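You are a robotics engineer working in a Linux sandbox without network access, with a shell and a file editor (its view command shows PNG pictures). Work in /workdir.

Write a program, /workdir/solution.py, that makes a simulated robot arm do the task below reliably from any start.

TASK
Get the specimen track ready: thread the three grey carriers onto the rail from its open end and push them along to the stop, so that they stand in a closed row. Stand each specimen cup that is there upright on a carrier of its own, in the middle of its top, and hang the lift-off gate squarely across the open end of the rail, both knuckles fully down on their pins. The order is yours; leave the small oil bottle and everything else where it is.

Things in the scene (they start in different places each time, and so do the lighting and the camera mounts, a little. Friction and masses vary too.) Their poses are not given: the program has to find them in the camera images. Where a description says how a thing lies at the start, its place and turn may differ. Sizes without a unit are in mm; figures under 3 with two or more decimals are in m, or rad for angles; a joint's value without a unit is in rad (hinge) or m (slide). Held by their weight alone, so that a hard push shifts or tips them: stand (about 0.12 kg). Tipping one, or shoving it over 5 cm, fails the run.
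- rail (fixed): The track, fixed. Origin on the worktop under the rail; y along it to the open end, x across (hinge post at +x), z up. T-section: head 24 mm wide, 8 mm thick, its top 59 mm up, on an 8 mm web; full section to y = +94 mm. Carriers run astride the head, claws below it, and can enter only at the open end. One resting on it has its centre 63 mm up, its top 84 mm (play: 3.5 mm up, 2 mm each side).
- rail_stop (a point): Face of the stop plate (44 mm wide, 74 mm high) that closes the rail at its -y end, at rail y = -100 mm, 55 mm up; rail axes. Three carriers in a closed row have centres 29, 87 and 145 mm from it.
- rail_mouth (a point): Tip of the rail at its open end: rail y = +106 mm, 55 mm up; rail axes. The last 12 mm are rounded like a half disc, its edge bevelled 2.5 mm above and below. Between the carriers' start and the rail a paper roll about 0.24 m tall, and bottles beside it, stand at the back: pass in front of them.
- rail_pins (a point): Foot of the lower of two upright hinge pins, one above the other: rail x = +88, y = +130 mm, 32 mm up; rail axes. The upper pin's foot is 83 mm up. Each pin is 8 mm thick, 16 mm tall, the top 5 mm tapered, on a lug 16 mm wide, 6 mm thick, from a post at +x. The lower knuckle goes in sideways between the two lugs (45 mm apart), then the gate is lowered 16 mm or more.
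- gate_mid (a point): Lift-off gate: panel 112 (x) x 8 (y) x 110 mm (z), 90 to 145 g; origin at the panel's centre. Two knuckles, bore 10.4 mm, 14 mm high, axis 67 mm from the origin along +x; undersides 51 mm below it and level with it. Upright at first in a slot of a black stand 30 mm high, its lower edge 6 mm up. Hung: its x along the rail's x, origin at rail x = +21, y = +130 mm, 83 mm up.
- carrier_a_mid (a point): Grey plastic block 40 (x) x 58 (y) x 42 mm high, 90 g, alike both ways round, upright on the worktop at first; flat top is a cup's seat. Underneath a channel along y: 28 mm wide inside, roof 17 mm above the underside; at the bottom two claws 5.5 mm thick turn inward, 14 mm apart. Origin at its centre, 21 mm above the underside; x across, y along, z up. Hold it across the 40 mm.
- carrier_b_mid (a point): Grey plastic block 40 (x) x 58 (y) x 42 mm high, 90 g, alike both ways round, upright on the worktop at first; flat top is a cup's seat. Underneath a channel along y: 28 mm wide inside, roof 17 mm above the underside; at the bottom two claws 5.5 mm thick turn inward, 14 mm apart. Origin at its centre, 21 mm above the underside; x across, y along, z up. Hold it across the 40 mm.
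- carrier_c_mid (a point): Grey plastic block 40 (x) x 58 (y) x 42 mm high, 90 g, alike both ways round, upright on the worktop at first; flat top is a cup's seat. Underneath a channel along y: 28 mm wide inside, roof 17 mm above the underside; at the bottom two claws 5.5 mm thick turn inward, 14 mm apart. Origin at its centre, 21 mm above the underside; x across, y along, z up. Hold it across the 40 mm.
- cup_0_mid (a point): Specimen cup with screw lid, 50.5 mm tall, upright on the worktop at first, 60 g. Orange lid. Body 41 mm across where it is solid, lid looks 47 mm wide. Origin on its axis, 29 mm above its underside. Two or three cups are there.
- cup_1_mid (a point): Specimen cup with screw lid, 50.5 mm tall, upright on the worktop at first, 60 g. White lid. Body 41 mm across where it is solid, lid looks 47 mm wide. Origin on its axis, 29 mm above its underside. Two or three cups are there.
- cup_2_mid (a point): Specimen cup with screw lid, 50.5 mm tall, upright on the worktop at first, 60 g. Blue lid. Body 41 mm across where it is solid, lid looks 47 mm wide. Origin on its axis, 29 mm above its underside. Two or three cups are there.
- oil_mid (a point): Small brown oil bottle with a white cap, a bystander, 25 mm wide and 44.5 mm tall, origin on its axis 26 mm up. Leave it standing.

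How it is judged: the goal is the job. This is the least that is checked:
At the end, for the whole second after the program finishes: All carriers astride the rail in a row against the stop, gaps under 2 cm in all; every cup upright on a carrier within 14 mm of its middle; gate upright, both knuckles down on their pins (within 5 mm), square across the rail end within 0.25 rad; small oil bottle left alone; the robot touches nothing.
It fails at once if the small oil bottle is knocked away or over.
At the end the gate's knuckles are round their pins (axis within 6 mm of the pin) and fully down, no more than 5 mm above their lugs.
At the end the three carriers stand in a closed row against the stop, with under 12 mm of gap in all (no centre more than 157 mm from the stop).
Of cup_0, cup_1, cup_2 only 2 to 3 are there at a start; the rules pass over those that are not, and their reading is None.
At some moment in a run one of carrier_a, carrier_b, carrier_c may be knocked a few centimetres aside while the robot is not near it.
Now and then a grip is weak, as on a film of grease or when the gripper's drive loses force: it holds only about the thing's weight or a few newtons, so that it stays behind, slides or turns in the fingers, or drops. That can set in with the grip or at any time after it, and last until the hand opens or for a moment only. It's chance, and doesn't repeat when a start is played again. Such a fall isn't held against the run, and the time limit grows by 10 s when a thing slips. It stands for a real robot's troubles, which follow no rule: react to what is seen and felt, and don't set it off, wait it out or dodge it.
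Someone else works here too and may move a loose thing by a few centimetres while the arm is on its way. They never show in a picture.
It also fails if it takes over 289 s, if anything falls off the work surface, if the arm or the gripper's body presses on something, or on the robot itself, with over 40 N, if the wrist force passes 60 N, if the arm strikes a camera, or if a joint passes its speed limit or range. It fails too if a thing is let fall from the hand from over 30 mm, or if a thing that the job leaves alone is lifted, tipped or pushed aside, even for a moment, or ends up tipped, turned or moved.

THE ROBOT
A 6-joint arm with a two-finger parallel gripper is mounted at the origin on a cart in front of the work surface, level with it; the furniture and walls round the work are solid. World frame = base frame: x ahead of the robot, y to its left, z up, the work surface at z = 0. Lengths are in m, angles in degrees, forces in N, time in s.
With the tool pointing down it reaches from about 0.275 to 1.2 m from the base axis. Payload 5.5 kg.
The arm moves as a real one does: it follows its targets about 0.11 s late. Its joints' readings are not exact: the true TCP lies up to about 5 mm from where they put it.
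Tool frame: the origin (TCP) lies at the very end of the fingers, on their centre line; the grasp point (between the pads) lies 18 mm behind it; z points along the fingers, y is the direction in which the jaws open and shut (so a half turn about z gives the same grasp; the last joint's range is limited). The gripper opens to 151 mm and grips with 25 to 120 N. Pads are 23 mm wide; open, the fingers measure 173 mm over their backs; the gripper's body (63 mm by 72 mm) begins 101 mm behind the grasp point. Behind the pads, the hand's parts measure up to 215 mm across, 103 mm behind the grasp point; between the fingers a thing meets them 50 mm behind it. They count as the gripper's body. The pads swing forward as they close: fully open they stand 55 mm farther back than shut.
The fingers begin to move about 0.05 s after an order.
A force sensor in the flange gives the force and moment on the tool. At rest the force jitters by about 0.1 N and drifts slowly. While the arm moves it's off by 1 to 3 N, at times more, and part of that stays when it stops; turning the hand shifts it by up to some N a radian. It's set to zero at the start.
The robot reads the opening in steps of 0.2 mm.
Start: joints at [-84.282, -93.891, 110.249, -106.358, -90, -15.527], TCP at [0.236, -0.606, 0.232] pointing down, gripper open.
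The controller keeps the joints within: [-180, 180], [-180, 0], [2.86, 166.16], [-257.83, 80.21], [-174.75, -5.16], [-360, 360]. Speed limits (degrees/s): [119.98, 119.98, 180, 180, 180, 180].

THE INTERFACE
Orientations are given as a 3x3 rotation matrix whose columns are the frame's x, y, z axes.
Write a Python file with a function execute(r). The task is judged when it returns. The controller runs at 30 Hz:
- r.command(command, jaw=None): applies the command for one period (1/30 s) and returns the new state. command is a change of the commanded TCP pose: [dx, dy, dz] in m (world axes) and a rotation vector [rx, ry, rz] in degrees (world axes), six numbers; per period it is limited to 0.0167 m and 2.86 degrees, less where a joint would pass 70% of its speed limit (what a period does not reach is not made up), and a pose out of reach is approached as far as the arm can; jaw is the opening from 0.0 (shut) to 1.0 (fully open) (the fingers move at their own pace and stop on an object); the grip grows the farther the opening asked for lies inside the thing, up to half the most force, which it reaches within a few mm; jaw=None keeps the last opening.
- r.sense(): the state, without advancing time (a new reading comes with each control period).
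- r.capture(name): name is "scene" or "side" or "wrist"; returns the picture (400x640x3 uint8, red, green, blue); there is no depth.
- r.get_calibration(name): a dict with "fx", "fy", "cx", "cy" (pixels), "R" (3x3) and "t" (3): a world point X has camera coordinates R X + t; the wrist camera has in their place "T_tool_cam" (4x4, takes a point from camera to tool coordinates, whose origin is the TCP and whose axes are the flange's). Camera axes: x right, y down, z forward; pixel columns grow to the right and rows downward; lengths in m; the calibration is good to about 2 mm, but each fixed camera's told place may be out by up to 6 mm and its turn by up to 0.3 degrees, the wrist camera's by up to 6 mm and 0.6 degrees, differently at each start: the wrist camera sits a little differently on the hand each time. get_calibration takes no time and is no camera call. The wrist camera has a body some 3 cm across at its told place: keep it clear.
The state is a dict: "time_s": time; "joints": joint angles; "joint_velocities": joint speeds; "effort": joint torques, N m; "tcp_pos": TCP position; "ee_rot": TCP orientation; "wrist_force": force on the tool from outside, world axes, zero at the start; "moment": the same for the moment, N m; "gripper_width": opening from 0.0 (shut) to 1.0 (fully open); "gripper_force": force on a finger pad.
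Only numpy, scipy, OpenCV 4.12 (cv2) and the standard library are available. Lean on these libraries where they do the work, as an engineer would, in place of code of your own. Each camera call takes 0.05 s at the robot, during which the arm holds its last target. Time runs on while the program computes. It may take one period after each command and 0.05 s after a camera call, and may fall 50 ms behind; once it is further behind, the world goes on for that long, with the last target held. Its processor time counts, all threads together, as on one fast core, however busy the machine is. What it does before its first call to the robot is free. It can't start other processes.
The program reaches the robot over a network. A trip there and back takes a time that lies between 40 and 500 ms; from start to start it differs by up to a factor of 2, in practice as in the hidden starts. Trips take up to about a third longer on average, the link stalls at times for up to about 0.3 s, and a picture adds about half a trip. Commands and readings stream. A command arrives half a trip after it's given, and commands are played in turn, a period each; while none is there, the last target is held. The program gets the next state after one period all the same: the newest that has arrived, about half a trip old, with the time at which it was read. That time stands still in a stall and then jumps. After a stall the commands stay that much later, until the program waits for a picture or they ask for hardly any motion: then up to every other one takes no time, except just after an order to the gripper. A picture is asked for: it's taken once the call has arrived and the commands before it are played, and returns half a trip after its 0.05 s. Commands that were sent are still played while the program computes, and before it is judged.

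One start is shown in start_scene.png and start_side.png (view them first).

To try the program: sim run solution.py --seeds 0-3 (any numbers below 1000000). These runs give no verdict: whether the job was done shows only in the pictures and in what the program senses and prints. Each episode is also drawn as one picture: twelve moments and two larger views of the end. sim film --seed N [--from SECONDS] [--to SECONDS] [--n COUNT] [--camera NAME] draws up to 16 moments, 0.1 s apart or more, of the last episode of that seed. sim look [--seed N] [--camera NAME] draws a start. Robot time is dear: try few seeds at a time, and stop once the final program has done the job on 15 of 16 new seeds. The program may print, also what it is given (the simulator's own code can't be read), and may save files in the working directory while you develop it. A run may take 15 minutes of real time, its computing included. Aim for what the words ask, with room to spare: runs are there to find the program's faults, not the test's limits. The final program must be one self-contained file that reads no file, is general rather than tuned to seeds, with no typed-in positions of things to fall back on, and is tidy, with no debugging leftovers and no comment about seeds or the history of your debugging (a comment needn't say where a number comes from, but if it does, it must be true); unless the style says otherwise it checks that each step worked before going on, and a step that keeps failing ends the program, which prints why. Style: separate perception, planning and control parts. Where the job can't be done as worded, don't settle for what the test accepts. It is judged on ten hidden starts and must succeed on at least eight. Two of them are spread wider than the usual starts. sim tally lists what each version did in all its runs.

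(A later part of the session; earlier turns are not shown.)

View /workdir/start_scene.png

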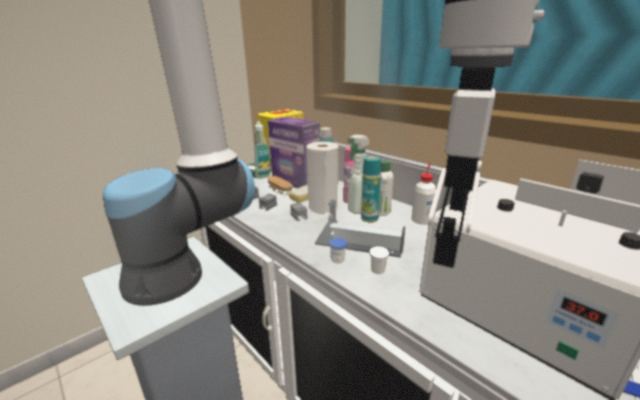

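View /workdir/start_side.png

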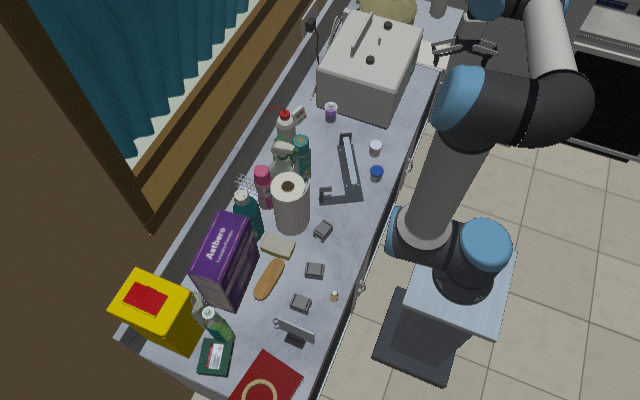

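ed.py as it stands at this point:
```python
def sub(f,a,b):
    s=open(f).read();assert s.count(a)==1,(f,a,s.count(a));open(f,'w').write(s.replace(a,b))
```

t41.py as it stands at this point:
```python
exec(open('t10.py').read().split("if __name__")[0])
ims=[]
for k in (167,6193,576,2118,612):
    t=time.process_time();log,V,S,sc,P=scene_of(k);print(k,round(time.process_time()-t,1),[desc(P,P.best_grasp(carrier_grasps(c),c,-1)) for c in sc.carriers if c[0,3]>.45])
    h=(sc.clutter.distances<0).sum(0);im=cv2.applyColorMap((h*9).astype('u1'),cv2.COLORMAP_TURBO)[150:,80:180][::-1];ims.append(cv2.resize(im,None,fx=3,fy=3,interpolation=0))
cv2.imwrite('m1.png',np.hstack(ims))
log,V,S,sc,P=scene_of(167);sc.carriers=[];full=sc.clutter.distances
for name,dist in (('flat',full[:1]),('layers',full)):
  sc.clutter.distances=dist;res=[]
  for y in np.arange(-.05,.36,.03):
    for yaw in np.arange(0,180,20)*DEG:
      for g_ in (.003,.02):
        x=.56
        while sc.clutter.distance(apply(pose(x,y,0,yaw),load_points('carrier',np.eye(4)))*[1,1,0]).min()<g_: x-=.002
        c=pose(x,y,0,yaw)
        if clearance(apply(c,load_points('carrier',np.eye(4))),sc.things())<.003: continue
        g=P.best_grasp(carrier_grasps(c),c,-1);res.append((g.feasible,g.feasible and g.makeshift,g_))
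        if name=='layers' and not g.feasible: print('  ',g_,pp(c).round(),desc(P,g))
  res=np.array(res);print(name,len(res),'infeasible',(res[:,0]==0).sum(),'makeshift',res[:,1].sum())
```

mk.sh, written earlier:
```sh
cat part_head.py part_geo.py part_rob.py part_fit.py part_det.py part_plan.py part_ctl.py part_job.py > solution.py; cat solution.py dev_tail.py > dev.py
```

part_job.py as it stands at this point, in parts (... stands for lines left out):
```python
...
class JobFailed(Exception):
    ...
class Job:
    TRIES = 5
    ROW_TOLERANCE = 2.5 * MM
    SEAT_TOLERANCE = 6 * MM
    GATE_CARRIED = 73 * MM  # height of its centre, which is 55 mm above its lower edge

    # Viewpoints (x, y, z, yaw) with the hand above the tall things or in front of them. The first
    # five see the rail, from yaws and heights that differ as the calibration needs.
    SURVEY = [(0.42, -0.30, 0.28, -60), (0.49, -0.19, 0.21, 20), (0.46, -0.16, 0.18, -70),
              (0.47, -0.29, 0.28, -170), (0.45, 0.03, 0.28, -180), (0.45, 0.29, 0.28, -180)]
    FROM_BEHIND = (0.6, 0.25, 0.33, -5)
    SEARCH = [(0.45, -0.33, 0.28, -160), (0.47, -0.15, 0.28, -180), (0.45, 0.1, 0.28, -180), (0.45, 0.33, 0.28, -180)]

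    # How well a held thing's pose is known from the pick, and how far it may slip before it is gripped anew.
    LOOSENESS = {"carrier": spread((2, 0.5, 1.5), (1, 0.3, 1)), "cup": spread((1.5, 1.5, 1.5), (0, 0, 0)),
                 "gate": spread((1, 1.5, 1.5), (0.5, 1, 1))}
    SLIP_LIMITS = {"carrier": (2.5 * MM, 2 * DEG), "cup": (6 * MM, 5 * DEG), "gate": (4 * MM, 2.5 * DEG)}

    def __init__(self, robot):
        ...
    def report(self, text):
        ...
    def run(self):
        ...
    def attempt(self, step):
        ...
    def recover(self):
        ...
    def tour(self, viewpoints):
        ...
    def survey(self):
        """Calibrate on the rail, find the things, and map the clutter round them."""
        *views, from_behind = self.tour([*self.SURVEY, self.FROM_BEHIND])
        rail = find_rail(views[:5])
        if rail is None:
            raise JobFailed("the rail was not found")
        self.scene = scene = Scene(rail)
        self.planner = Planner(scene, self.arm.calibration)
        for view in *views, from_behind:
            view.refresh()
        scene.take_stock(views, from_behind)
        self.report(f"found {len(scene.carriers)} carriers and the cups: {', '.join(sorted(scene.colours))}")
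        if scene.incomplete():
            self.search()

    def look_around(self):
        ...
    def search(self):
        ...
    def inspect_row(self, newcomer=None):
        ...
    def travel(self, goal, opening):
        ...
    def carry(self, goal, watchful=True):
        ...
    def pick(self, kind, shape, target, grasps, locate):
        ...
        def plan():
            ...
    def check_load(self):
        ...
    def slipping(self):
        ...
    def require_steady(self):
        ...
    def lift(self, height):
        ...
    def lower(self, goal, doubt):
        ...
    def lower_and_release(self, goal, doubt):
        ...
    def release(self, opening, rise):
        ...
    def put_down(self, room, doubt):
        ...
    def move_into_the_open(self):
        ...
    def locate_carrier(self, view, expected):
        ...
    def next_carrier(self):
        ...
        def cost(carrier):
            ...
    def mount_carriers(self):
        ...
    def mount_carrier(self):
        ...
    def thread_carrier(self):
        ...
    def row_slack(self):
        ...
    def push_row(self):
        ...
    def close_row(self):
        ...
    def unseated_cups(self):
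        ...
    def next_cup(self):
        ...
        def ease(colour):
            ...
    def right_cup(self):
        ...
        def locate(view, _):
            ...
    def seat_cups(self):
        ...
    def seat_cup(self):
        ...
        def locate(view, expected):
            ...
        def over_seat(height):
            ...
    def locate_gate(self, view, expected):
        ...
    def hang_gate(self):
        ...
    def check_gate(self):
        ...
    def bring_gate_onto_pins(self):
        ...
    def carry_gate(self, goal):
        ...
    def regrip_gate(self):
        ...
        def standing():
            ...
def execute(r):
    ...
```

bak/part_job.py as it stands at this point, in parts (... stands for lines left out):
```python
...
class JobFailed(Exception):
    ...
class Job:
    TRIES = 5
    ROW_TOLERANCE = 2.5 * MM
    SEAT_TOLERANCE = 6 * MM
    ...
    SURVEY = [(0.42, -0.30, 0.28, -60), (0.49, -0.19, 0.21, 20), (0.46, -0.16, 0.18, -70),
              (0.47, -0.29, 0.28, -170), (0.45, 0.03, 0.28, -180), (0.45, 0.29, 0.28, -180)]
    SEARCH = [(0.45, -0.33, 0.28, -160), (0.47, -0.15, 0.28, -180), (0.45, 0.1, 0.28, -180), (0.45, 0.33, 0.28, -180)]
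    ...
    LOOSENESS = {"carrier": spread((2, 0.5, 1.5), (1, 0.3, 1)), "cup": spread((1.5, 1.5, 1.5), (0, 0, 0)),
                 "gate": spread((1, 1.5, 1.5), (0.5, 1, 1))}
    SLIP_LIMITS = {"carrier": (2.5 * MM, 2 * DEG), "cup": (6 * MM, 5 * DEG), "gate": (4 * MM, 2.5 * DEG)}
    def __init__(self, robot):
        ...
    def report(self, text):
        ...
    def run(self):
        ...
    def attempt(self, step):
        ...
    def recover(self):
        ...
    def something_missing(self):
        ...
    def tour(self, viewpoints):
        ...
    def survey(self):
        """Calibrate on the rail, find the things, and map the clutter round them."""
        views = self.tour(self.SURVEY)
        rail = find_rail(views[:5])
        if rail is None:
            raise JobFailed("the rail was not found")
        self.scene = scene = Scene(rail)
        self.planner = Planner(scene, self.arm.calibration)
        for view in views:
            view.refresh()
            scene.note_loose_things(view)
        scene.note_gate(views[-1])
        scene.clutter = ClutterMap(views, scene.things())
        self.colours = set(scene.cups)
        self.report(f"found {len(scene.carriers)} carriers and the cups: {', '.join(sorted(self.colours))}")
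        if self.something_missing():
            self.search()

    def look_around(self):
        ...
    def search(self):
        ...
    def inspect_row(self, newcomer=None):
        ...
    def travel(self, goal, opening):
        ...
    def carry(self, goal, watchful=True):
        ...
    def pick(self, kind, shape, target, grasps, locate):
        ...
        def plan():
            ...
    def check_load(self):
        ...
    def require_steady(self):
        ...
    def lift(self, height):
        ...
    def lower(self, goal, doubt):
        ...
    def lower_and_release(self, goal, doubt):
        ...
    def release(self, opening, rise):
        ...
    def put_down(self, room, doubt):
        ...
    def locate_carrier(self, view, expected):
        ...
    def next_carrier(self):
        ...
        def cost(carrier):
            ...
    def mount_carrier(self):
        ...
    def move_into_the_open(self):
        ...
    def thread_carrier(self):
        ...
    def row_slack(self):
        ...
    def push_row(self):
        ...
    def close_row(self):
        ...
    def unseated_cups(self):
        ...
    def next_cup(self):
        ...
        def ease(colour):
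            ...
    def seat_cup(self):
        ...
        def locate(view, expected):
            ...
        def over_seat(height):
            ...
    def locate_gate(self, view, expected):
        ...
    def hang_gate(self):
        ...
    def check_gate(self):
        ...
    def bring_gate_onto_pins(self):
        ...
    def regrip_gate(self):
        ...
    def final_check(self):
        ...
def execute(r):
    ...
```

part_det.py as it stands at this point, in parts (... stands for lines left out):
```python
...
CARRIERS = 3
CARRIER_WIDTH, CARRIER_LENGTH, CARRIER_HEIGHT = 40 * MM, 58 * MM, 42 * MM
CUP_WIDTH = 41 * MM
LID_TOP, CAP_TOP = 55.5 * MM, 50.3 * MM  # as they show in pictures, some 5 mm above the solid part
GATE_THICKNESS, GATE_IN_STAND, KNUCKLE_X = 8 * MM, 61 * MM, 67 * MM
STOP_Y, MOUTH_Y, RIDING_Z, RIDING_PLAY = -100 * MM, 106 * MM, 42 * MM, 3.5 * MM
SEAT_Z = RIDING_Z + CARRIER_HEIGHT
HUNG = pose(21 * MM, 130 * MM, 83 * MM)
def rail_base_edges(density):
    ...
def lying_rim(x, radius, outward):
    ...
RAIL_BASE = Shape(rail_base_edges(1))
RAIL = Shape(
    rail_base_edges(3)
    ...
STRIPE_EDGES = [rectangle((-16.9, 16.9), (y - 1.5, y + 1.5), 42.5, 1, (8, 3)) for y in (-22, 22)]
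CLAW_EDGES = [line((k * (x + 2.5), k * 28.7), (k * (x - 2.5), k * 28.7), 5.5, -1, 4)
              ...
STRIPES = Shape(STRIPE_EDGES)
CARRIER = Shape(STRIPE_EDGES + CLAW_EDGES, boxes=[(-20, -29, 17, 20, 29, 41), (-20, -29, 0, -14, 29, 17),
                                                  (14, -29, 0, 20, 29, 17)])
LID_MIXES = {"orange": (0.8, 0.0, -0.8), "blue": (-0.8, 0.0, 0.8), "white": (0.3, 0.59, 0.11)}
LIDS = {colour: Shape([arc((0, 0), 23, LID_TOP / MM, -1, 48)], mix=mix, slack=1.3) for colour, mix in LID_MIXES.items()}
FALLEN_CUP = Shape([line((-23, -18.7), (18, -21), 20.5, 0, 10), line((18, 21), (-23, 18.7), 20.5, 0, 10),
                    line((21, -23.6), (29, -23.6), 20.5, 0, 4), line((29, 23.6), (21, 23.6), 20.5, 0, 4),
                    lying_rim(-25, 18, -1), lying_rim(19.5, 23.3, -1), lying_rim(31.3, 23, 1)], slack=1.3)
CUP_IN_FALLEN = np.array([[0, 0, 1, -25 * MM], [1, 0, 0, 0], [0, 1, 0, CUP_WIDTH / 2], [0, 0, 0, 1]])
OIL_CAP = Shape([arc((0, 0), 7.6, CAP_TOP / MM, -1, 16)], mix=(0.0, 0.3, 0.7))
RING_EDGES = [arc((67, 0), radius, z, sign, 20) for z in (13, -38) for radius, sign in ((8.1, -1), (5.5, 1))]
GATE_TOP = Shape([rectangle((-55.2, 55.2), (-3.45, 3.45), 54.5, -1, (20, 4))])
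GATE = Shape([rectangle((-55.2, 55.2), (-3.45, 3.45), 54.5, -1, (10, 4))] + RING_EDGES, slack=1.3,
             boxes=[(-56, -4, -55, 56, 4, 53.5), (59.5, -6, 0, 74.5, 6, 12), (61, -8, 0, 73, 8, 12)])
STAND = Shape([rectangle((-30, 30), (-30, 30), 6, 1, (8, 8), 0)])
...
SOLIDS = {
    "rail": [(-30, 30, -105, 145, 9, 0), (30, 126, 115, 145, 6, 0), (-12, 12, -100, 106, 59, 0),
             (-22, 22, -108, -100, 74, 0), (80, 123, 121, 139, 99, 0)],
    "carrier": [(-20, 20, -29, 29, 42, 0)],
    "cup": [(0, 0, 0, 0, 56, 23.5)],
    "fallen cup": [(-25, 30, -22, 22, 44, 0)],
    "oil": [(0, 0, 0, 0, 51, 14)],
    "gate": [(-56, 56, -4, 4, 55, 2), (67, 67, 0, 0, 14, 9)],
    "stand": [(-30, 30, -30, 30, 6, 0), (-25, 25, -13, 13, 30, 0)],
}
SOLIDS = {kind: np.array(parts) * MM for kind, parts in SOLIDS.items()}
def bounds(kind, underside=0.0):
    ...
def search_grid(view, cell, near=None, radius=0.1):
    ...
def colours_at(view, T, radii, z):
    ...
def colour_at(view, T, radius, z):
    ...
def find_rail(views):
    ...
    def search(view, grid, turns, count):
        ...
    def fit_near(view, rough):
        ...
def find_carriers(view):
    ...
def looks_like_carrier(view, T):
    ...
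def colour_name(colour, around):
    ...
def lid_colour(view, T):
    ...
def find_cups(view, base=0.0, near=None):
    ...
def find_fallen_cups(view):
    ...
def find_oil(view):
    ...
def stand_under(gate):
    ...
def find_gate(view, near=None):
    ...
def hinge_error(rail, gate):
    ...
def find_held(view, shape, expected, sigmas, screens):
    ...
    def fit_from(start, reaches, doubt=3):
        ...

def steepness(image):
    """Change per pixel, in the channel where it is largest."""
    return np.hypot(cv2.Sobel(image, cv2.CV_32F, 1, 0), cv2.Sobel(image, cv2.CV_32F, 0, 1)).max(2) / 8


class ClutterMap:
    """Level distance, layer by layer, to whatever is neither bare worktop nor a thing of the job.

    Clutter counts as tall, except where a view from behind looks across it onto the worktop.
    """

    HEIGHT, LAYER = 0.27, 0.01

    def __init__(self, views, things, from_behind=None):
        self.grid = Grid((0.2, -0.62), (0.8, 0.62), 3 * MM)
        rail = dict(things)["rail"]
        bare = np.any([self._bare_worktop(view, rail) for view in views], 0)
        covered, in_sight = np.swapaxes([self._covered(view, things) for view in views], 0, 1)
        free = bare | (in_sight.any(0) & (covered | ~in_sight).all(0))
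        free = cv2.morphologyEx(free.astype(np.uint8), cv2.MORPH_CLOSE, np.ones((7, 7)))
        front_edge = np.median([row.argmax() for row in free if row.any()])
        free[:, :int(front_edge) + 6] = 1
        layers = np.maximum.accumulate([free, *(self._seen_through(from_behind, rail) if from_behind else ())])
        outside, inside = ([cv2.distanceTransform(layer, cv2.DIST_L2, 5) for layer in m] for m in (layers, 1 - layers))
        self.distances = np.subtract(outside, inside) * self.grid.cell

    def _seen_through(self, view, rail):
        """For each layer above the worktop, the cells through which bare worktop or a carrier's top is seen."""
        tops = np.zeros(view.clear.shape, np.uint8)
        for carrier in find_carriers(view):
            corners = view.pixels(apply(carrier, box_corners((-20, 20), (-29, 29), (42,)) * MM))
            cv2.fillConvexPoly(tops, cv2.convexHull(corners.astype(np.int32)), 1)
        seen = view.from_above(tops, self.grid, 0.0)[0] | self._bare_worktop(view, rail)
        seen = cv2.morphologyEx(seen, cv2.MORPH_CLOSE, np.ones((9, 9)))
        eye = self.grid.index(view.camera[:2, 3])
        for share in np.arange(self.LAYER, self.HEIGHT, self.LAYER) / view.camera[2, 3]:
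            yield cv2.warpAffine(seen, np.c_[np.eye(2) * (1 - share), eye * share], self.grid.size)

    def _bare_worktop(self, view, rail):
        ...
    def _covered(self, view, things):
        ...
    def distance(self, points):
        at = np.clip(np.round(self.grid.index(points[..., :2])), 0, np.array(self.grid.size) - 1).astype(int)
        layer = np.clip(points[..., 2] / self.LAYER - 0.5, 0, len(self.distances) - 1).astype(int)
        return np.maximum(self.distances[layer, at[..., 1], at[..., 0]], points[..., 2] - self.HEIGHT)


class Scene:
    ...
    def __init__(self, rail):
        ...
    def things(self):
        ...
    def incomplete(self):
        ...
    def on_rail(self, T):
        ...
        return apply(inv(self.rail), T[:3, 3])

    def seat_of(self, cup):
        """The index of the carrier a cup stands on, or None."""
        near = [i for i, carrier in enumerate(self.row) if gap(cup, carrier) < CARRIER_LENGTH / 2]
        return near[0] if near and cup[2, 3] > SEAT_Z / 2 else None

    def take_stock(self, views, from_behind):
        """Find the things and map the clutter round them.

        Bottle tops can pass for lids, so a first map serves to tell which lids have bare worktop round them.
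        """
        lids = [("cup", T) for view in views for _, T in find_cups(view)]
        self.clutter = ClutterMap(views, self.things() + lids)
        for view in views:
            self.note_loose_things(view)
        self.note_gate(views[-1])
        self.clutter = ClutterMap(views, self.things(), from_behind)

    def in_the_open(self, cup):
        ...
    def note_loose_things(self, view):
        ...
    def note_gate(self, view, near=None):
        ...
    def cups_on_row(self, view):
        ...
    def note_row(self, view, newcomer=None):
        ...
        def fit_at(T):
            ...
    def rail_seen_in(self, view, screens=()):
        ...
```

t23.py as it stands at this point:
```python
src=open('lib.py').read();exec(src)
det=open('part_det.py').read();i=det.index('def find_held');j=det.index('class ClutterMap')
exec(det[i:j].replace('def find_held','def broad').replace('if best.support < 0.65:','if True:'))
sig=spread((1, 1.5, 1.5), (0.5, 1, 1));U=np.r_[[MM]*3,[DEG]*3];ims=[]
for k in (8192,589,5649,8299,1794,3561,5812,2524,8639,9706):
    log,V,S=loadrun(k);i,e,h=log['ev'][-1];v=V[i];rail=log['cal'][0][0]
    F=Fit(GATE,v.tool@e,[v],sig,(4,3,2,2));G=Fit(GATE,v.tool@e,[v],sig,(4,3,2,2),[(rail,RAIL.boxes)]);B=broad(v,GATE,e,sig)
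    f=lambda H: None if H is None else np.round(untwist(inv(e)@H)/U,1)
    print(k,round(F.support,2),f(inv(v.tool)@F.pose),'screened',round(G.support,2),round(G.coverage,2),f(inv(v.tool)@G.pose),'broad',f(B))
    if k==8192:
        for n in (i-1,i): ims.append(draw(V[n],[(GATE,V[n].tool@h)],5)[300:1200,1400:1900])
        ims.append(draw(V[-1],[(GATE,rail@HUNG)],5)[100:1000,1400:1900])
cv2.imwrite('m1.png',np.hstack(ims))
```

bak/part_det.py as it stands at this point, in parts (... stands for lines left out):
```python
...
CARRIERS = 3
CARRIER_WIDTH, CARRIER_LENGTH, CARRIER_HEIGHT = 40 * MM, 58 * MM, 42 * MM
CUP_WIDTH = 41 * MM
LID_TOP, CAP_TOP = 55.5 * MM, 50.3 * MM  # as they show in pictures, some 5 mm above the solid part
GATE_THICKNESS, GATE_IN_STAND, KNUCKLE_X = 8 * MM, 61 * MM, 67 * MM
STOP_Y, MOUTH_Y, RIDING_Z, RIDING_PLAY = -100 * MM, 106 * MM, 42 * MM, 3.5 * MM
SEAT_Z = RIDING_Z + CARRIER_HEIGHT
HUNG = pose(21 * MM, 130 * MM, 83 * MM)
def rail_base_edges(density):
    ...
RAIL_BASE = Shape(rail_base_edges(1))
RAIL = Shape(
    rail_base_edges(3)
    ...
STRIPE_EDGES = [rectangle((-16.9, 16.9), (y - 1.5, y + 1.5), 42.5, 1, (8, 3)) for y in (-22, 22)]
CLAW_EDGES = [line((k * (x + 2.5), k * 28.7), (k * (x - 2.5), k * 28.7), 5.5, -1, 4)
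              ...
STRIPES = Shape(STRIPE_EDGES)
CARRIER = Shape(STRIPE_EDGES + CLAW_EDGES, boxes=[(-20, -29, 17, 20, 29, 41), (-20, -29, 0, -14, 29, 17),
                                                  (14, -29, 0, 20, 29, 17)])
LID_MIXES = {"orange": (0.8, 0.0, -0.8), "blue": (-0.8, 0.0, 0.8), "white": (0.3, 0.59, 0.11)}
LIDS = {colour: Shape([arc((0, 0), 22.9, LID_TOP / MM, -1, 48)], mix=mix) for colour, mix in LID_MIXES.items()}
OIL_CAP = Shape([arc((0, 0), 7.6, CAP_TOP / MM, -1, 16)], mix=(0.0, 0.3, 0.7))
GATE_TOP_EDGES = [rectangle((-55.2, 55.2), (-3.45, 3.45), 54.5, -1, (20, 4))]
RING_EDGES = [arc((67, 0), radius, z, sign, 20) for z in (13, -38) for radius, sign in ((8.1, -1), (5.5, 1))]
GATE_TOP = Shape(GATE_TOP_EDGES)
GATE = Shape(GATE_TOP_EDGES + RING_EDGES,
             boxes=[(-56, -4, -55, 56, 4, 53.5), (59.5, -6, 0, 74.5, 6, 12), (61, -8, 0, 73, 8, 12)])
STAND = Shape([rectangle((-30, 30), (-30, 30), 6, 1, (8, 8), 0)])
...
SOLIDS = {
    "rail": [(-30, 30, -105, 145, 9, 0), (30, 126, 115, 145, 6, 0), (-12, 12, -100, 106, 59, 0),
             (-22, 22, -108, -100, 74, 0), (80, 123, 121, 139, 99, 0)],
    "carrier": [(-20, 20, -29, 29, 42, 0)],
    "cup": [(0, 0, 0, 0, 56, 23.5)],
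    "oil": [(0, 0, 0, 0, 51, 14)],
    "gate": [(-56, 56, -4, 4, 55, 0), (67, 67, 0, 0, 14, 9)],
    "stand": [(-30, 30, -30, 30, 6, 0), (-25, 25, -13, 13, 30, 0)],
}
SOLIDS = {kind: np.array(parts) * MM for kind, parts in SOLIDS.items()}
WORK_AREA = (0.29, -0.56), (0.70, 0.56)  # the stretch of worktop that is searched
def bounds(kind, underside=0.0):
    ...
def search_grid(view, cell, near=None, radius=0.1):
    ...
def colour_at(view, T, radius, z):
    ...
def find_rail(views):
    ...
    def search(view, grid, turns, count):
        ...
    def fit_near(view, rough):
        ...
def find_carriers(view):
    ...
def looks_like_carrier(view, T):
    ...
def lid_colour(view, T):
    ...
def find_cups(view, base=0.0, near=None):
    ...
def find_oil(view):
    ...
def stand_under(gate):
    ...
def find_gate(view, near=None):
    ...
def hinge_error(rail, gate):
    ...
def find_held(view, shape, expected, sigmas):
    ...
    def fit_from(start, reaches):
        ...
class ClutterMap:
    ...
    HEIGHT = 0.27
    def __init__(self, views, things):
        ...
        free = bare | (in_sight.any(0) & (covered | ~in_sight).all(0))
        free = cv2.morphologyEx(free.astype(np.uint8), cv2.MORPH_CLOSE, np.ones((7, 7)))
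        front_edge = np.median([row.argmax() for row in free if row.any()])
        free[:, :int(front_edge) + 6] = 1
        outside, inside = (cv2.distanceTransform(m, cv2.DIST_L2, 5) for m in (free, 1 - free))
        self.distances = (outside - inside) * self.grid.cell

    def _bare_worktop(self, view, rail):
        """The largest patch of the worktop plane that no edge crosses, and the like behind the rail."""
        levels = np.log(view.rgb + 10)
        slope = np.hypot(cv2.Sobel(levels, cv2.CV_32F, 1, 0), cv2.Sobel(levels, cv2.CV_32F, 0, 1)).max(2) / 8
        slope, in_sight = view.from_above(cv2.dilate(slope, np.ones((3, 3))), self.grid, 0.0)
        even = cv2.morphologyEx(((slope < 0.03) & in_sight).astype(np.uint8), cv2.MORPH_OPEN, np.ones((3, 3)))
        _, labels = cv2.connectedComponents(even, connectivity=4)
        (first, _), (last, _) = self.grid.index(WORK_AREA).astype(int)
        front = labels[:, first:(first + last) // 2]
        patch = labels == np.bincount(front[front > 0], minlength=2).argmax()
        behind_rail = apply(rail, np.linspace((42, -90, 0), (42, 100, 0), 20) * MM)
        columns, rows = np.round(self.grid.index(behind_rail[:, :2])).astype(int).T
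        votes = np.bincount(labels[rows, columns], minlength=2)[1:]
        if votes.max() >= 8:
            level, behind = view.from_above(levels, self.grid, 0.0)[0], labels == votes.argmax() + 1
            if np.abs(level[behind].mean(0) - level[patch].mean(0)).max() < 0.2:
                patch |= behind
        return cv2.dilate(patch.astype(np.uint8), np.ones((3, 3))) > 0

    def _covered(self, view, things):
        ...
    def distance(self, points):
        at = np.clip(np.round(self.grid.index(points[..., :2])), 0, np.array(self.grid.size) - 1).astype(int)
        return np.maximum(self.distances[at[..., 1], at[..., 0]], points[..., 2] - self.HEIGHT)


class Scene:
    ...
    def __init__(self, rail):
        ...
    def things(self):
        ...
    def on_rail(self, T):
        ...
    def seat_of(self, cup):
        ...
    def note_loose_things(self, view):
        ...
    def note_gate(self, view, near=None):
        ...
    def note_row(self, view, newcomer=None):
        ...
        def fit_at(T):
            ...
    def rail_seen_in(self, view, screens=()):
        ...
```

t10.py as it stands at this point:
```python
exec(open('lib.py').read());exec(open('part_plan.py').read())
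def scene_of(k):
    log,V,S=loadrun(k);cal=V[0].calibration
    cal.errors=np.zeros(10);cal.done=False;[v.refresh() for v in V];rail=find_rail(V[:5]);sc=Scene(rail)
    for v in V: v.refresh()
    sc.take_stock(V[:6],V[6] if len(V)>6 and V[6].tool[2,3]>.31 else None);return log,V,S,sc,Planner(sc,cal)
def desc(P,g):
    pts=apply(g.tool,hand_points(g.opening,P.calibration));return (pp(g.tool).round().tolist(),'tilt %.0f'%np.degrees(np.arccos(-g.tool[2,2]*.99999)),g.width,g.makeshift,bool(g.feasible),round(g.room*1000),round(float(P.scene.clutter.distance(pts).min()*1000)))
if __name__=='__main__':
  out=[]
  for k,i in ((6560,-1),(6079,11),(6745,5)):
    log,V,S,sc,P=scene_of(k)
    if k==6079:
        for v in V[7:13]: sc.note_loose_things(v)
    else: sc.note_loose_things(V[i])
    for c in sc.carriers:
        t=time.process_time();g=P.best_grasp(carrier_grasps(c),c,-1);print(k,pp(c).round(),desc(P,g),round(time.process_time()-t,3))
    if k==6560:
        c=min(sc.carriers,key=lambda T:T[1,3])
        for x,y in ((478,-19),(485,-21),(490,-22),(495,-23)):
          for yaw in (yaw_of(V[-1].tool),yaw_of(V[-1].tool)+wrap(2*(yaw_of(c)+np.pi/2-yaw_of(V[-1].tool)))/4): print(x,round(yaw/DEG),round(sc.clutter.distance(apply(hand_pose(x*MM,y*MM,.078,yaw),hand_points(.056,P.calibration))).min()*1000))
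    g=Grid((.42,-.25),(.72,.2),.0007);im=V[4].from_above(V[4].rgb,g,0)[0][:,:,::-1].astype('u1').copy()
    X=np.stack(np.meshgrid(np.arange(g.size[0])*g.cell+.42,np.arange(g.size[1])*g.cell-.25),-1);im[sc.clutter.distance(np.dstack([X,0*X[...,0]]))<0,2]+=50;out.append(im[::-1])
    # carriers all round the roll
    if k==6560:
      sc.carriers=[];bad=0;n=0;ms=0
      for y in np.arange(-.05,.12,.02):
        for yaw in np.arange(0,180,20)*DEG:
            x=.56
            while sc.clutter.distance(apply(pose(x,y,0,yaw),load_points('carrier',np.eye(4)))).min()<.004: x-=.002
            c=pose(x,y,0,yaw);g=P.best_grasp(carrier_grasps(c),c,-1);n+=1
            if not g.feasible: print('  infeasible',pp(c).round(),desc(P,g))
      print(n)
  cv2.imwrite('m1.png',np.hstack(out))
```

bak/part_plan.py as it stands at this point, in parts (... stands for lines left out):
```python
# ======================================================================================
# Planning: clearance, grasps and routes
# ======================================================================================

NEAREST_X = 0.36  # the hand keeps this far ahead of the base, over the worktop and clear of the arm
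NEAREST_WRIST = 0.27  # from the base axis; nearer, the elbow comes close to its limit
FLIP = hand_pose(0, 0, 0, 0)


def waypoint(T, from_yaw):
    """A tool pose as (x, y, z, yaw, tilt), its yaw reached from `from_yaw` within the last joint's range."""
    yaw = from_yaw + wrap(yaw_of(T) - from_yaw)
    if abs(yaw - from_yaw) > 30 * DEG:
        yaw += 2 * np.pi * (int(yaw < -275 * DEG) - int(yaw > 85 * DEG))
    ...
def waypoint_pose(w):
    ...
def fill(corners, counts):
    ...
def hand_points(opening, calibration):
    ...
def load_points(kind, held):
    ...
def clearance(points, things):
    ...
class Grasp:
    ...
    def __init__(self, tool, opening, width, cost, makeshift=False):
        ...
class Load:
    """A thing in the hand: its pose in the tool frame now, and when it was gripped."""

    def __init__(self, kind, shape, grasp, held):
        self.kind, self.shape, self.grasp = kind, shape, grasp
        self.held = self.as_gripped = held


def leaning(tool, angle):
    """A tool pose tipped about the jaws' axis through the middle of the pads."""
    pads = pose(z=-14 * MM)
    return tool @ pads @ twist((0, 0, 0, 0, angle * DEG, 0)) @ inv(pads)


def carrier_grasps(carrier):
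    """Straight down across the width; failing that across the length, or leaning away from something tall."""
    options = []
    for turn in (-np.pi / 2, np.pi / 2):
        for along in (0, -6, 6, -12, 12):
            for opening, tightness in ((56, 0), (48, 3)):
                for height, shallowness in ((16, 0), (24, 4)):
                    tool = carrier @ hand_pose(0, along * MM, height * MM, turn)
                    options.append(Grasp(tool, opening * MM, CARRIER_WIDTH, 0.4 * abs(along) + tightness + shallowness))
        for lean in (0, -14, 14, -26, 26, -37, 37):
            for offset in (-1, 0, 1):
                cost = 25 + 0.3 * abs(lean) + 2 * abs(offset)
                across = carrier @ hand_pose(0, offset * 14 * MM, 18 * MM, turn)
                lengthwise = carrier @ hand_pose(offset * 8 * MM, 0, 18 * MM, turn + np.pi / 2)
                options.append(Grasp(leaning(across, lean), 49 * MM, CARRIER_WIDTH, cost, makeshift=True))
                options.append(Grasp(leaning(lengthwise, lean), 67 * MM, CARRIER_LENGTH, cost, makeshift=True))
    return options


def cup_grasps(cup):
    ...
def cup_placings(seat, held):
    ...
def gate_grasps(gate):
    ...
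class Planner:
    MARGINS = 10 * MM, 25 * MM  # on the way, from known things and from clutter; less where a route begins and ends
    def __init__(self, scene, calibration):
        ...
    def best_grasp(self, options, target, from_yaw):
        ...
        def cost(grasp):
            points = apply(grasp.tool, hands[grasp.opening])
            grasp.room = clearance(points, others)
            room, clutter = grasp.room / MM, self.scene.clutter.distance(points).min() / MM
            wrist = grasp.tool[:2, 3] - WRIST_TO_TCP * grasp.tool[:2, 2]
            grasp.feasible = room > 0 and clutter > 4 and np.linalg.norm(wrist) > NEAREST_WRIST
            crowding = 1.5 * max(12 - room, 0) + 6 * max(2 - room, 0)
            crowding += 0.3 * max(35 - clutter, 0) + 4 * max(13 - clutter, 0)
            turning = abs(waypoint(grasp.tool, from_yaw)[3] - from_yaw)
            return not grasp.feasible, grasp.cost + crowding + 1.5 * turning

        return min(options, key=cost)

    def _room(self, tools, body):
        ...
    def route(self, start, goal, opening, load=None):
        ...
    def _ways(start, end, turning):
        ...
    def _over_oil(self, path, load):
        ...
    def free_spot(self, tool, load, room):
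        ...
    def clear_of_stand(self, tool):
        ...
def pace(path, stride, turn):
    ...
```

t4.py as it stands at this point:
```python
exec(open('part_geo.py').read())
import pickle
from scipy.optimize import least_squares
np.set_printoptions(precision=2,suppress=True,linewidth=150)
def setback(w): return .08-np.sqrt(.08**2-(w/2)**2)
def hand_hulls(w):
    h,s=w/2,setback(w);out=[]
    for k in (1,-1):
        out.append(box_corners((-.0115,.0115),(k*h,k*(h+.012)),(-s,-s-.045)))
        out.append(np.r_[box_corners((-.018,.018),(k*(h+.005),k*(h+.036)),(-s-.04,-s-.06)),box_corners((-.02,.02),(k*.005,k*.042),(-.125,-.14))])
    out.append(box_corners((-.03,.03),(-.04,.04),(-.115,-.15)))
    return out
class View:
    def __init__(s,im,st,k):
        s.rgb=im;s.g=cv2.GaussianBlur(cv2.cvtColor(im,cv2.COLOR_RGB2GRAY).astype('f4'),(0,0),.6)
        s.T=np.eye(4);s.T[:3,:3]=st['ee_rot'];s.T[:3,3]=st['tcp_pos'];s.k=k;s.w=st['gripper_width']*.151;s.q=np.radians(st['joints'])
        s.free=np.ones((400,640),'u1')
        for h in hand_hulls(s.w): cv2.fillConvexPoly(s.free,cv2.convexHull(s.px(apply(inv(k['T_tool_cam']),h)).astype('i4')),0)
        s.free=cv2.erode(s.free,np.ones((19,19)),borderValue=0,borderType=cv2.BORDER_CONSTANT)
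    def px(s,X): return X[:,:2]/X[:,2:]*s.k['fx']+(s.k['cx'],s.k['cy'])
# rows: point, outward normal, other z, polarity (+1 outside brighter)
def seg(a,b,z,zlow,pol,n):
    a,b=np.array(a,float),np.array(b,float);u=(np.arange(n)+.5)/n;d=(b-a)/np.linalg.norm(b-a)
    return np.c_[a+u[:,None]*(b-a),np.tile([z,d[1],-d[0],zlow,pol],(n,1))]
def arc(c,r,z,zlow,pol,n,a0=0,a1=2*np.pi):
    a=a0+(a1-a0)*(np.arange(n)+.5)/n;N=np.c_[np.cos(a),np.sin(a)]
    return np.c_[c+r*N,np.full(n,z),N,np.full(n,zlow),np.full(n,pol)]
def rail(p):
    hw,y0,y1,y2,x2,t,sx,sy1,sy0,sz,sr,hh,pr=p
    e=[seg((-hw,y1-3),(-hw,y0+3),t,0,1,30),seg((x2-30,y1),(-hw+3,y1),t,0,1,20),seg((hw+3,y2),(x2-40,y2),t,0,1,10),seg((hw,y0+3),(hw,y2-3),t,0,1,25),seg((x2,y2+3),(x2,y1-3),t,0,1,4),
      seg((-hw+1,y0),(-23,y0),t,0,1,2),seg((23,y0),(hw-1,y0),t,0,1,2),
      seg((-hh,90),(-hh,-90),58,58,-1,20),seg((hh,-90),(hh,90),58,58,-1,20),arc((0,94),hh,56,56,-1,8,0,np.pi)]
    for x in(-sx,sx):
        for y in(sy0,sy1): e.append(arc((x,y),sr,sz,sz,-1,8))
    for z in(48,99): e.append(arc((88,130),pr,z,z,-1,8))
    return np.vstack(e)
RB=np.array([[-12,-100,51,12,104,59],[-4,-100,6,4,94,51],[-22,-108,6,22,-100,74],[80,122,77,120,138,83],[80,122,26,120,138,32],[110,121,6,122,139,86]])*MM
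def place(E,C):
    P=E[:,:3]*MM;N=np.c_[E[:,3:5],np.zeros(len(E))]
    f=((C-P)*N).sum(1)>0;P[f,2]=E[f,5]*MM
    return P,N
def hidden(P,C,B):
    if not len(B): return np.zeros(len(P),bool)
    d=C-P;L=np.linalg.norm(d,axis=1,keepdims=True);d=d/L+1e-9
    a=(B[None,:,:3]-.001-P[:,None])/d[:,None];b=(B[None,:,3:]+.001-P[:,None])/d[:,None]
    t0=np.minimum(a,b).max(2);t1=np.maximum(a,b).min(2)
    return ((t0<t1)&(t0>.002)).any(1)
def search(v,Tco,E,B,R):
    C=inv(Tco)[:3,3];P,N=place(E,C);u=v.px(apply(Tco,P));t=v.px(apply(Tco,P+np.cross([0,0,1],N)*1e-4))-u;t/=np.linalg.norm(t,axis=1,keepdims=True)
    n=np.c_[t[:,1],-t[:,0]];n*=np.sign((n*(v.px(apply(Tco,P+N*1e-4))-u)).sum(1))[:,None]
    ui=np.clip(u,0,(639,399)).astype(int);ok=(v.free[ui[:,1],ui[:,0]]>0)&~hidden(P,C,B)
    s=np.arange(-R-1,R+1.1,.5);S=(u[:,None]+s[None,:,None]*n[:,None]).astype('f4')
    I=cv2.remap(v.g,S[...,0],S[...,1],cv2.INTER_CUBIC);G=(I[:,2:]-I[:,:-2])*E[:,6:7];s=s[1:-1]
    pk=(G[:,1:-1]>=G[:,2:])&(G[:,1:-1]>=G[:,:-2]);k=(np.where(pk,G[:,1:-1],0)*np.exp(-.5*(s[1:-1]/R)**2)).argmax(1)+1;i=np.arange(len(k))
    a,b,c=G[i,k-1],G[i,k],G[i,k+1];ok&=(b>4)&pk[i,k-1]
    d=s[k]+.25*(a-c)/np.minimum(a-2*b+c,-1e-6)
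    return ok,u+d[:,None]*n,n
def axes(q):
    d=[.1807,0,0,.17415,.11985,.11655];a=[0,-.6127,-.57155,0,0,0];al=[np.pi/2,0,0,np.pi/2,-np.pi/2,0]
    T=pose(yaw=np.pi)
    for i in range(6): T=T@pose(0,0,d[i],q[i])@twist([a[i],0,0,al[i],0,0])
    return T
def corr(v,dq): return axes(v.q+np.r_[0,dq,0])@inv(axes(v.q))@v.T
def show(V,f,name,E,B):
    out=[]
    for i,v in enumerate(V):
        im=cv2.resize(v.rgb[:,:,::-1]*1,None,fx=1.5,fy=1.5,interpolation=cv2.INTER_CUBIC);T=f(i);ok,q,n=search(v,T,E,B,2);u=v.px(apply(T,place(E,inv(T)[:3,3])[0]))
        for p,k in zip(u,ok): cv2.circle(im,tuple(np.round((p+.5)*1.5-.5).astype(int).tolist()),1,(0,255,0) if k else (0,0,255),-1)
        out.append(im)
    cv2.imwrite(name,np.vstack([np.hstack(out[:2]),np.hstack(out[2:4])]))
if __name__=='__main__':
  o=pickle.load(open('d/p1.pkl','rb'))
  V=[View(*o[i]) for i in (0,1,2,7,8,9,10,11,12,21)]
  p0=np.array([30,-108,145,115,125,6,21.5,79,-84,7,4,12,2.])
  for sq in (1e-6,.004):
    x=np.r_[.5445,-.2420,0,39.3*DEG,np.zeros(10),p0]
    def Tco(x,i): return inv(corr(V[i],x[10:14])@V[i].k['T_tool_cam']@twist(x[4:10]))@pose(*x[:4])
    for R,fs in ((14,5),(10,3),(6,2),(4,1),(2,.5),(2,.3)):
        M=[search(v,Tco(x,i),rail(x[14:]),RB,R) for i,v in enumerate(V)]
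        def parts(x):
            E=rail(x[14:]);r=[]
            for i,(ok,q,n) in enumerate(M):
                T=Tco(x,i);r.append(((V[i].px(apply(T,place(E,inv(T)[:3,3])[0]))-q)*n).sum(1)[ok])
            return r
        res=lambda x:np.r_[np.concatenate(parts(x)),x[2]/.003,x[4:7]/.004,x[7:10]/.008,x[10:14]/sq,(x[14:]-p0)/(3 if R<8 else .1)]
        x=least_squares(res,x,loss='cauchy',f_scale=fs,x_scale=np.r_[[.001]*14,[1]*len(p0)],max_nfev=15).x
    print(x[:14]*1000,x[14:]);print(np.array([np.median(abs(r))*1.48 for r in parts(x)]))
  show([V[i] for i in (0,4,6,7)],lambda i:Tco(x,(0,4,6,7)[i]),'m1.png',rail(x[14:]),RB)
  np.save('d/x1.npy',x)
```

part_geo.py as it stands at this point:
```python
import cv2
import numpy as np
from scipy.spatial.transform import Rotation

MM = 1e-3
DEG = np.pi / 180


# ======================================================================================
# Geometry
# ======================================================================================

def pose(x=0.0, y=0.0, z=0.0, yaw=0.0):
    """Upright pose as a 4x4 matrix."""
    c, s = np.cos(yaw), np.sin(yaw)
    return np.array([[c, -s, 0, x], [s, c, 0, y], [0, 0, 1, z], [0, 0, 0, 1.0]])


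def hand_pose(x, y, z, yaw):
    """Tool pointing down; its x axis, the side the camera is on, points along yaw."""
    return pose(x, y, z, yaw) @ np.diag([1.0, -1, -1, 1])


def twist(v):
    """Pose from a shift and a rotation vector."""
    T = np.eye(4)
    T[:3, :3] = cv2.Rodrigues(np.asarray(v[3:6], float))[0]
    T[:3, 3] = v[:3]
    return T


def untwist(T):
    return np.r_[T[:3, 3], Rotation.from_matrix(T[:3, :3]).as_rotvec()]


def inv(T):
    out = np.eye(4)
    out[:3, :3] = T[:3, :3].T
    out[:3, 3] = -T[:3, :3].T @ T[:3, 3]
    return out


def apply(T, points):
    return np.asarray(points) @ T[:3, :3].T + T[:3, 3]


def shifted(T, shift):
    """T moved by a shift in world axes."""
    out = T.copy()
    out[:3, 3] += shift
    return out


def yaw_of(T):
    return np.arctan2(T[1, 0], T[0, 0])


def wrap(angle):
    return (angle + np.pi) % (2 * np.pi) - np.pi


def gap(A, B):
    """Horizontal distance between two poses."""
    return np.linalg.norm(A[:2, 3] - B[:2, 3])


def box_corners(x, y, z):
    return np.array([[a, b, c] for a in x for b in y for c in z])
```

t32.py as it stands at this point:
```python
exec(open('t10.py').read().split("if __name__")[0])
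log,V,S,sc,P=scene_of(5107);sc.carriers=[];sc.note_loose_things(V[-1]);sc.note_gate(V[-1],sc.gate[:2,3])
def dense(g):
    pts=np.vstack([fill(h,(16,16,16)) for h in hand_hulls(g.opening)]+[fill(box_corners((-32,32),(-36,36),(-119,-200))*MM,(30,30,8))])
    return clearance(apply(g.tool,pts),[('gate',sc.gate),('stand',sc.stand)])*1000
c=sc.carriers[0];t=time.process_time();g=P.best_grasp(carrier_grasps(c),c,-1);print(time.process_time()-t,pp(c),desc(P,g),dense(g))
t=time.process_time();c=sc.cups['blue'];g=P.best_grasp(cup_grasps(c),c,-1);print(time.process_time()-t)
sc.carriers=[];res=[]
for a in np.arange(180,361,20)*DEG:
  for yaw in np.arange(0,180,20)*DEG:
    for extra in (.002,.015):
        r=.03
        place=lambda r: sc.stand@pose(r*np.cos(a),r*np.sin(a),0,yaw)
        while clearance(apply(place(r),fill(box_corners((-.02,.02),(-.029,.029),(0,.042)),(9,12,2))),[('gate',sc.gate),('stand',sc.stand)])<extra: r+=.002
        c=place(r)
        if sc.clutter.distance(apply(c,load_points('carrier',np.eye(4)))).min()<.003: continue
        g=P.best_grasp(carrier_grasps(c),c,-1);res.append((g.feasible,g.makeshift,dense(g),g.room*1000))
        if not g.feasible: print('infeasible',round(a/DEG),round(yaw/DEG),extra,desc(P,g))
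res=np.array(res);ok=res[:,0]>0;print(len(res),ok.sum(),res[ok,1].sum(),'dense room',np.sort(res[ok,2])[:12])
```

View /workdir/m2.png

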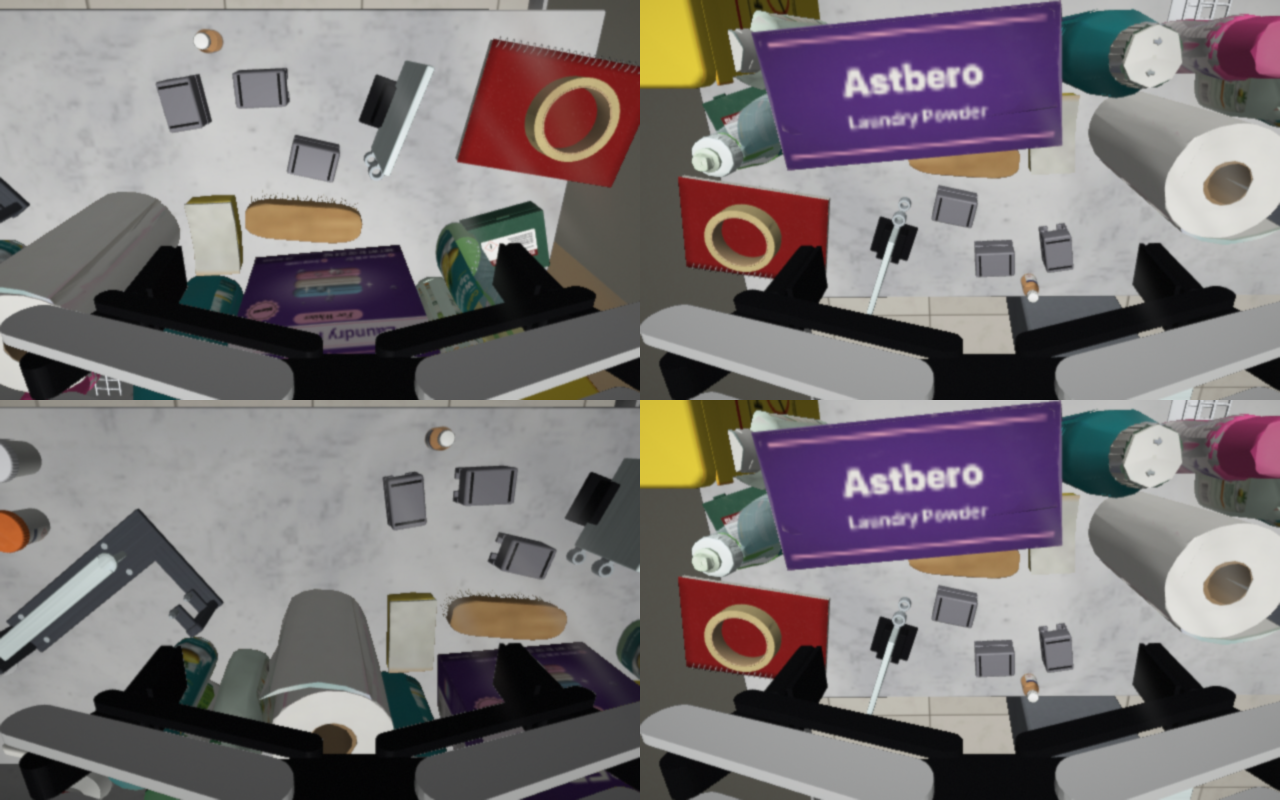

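```bash
cd /workdir && cat > e1.py <<'E'
from ed import sub
import re
sub('part_job.py','    FROM_BEHIND = (0.6, 0.25, 0.33, -5)\n','')
sub('part_job.py','*views, from_behind = self.tour([*self.SURVEY, self.FROM_BEHIND])','views = self.tour(self.SURVEY)')
sub('part_job.py','for view in *views, from_behind:','for view in views:')
sub('part_job.py','scene.take_stock(views, from_behind)','scene.take_stock(views)')
s=open('part_det.py').read()
a=s.index('    def _seen_through');b=s.index('    def _bare_worktop');s=s[:a]+s[b:]
open('part_det.py','w').write(s)
sub('part_det.py','''    """Level distance, layer by layer, to whatever is neither bare worktop nor a thing of the job.

    Clutter counts as tall, except where a view from behind looks across it onto the worktop.
    """

    HEIGHT, LAYER = 0.27, 0.01

    def __init__(self, views, things, from_behind=None):''','''    """Distance to whatever is neither bare worktop nor a thing of the job. All of it counts as tall."""

    HEIGHT = 0.27

    def __init__(self, views, things):''')
sub('part_det.py','''        layers = np.maximum.accumulate([free, *(self._seen_through(from_behind, rail) if from_behind else ())])
        outside, inside = ([cv2.distanceTransform(layer, cv2.DIST_L2, 5) for layer in m] for m in (layers, 1 - layers))
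        self.distances = np.subtract(outside, inside) * self.grid.cell
''','''        outside, inside = (cv2.distanceTransform(cells, cv2.DIST_L2, 5) for cells in (free, 1 - free))
        self.distances = (outside - inside) * self.grid.cell
''')
sub('part_det.py','''        layer = np.clip(points[..., 2] / self.LAYER - 0.5, 0, len(self.distances) - 1).astype(int)
        return np.maximum(self.distances[layer, at''','''        return np.maximum(self.distances[at''')
sub('part_det.py','def take_stock(self, views, from_behind):','def take_stock(self, views):')
sub('part_det.py','ClutterMap(views, self.things(), from_behind)','ClutterMap(views, self.things())')
sub('t10.py',"sc.take_stock(V[:6],V[6] if len(V)>6 and V[6].tool[2,3]>.31 else None)","sc.take_stock(V[:6])")
sub('part_plan.py','''def leaning(tool, angle):
    """A tool pose tipped about the jaws' axis through the middle of the pads."""
    pads = pose(z=-14 * MM)
    return tool @ pads @ twist((0, 0, 0, 0, angle * DEG, 0)) @ inv(pads)
''','''def leaning(tool, angle, sideways=0):
    """A tool pose tipped about the middle of the pads: round the jaws' axis, and towards one finger."""
    pads = pose(z=-14 * MM)
    return tool @ pads @ twist((0, 0, 0, sideways * DEG, 0, 0)) @ twist((0, 0, 0, 0, angle * DEG, 0)) @ inv(pads)
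''')
sub('part_plan.py','''        for lean in (0, -14, 14, -26, 26, -37, 37):
            for offset in (-1, 0, 1):
                cost = 25 + 0.3 * abs(lean) + 2 * abs(offset)
                across = carrier @ hand_pose(0, offset * 14 * MM, 18 * MM, turn)
                lengthwise = carrier @ hand_pose(offset * 8 * MM, 0, 18 * MM, turn + np.pi / 2)
                options.append(Grasp(leaning(across, lean), 49 * MM, CARRIER_WIDTH, cost, makeshift=True))
                options.append(Grasp(leaning(lengthwise, lean), 67 * MM, CARRIER_LENGTH, cost, makeshift=True))
    return options
''','''        for offset in (-1, 0, 1):
            across = carrier @ hand_pose(0, offset * 14 * MM, 18 * MM, turn), CARRIER_WIDTH
            lengthwise = carrier @ hand_pose(offset * 8 * MM, 0, 18 * MM, turn + np.pi / 2), CARRIER_LENGTH
            for (tool, width), lean, sideways in product((across, lengthwise), LEANS, SIDEWAYS_LEANS):
                opening = width + (9 + 0.35 * abs(sideways)) * MM
                cost = 25 + 2 * abs(offset) + 0.3 * abs(lean) + 2 * abs(sideways)
                options.append(Grasp(leaning(tool, lean, sideways), opening, width, cost, makeshift=True))
    return options
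''')
sub('part_plan.py','FLIP = hand_pose(0, 0, 0, 0)\n','LEANS, SIDEWAYS_LEANS = (0, -14, 14, -26, 26, -37, 37), (0, -9, 9, -18, 18)  # degrees\nFLIP = hand_pose(0, 0, 0, 0)\n')
sub('part_geo.py','import cv2\n','from itertools import product\n\nimport cv2\n')
sub('part_plan.py','''            return not grasp.feasible, grasp.cost + crowding + 1.5 * turning

        return min(options, key=cost)
''','''            return grasp.cost + crowding + 1.5 * turning + (0 if grasp.feasible else 1e6)

        best, least = None, np.inf
        for grasp in sorted(options, key=lambda option: option.cost):
            if grasp.cost >= least:
                break
            if (total := cost(grasp)) < least:
                best, least = grasp, total
        return best
''')
E
python3 e1.py && sh mk.sh && cat > t41.py <<'E'
exec(open('t10.py').read().split("if __name__")[0])
for k in (167,6193,576,2118,612):
    log,V,S,sc,P=scene_of(k);t=time.process_time();print(k,[desc(P,P.best_grasp(carrier_grasps(c),c,-1)) for c in sc.carriers if c[0,3]>.45],round(time.process_time()-t,2))
log,V,S,sc,P=scene_of(167);sc.carriers=[]
res=[]
for y in np.arange(-.05,.36,.03):
    for yaw in np.arange(0,180,20)*DEG:
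      for g_ in (.003,.02):
        x=.56
        while sc.clutter.distance(apply(pose(x,y,0,yaw),load_points('carrier',np.eye(4)))*[1,1,0]).min()<g_: x-=.002
        c=pose(x,y,0,yaw)
        if clearance(apply(c,load_points('carrier',np.eye(4))),sc.things())<.003: continue
        g=P.best_grasp(carrier_grasps(c),c,-1);res.append((g.feasible,g.feasible and g.makeshift,g_,abs(g.tool[2,1])>.01))
        if not g.feasible: print('  ',g_,pp(c).round(),desc(P,g))
res=np.array(res);print(len(res),'infeasible',(res[:,0]==0).sum(),'makeshift',res[:,1].sum(),'sideways',res[:,3].sum())
E
python3 t41.py; python3 t32.py; python3 --version
```

```text
167 [([482.0, 274.0, 18.0, 167.0], 'tilt 9', 0.058, True, True, 4, 15)] 0.27
6193 [([483.0, 358.0, 18.0, -178.0], 'tilt 0', 0.058, True, True, 25, 28), ([460.0, 259.0, 16.0, 119.0], 'tilt 0', 0.04, False, True, 15, 15)] 0.13
576 [([471.0, 87.0, 16.0, -86.0], 'tilt 0', 0.04, False, True, 93, 10), ([466.0, 290.0, 16.0, -74.0], 'tilt 0', 0.04, False, True, 11, 12)] 0.11
2118 [([465.0, 33.0, 16.0, -163.0], 'tilt 0', 0.04, False, True, 27, 18)] 0.05
612 [([466.0, 203.0, 16.0, -171.0], 'tilt 0', 0.04, False, True, 47, 25)] 0.04
   0.003 [518.  70.   0. 140.] ([519.0, 74.0, 20.0, -49.0], 'tilt 31', 0.058, True, False, 80, -9)
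   0.003 [522.  70.   0. 160.] ([522.0, 70.0, 21.0, -20.0], 'tilt 37', 0.058, True, False, 73, 3)
   0.003 [518. 100.   0.  20.] ([518.0, 100.0, 21.0, 20.0], 'tilt 37', 0.058, True, False, 70, -3)
   0.003 [524. 100.   0.  40.] ([520.0, 104.0, 21.0, -50.0], 'tilt 37', 0.04, True, False, 69, -23)
   0.003 [518. 100.   0.  60.] ([513.0, 103.0, 21.0, -30.0], 'tilt 37', 0.04, True, False, 61, -4)
   0.003 [514. 100.   0. 140.] ([510.0, 95.0, 16.0, -130.0], 'tilt 0', 0.04, False, False, 101, -13)
   0.003 [508. 190.   0.  40.] ([504.0, 194.0, 21.0, -50.0], 'tilt 37', 0.04, True, False, 33, -9)
   0.003 [506. 190.   0. 140.] ([506.0, 190.0, 21.0, -40.0], 'tilt 37', 0.058, True, False, 46, -6)
   0.003 [508. 310.   0.  20.] ([504.0, 321.0, 16.0, 110.0], 'tilt 0', 0.04, False, False, 11, -13)
   0.02 [492. 310.   0.  80.] ([486.0, 311.0, 16.0, 170.0], 'tilt 0', 0.04, False, False, -8, 11)
   0.003 [508. 310.   0. 100.] ([498.0, 308.0, 18.0, -170.0], 'tilt 14', 0.04, True, False, -7, 21)
   0.02 [486. 310.   0. 100.] ([474.0, 308.0, 16.0, -170.0], 'tilt 0', 0.04, False, False, -6, 21)
   0.003 [520. 340.   0.  20.] ([518.0, 339.0, 19.0, 20.0], 'tilt 26', 0.058, True, False, -6, 3)
229 infeasible 13 makeshift 158.0 sideways 18.0
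Python 3.13.15
Traceback (most recent call last):
  File "/workdir/t32.py", line 6, in <module>
    c=sc.carriers[0];t=time.process_time();g=P.best_grasp(carrier_grasps(c),c,-1);print(time.process_time()-t,pp(c),desc(P,g),dense(g))
      ~~~~~~~~~~~^^^
IndexError: list index out of range
```

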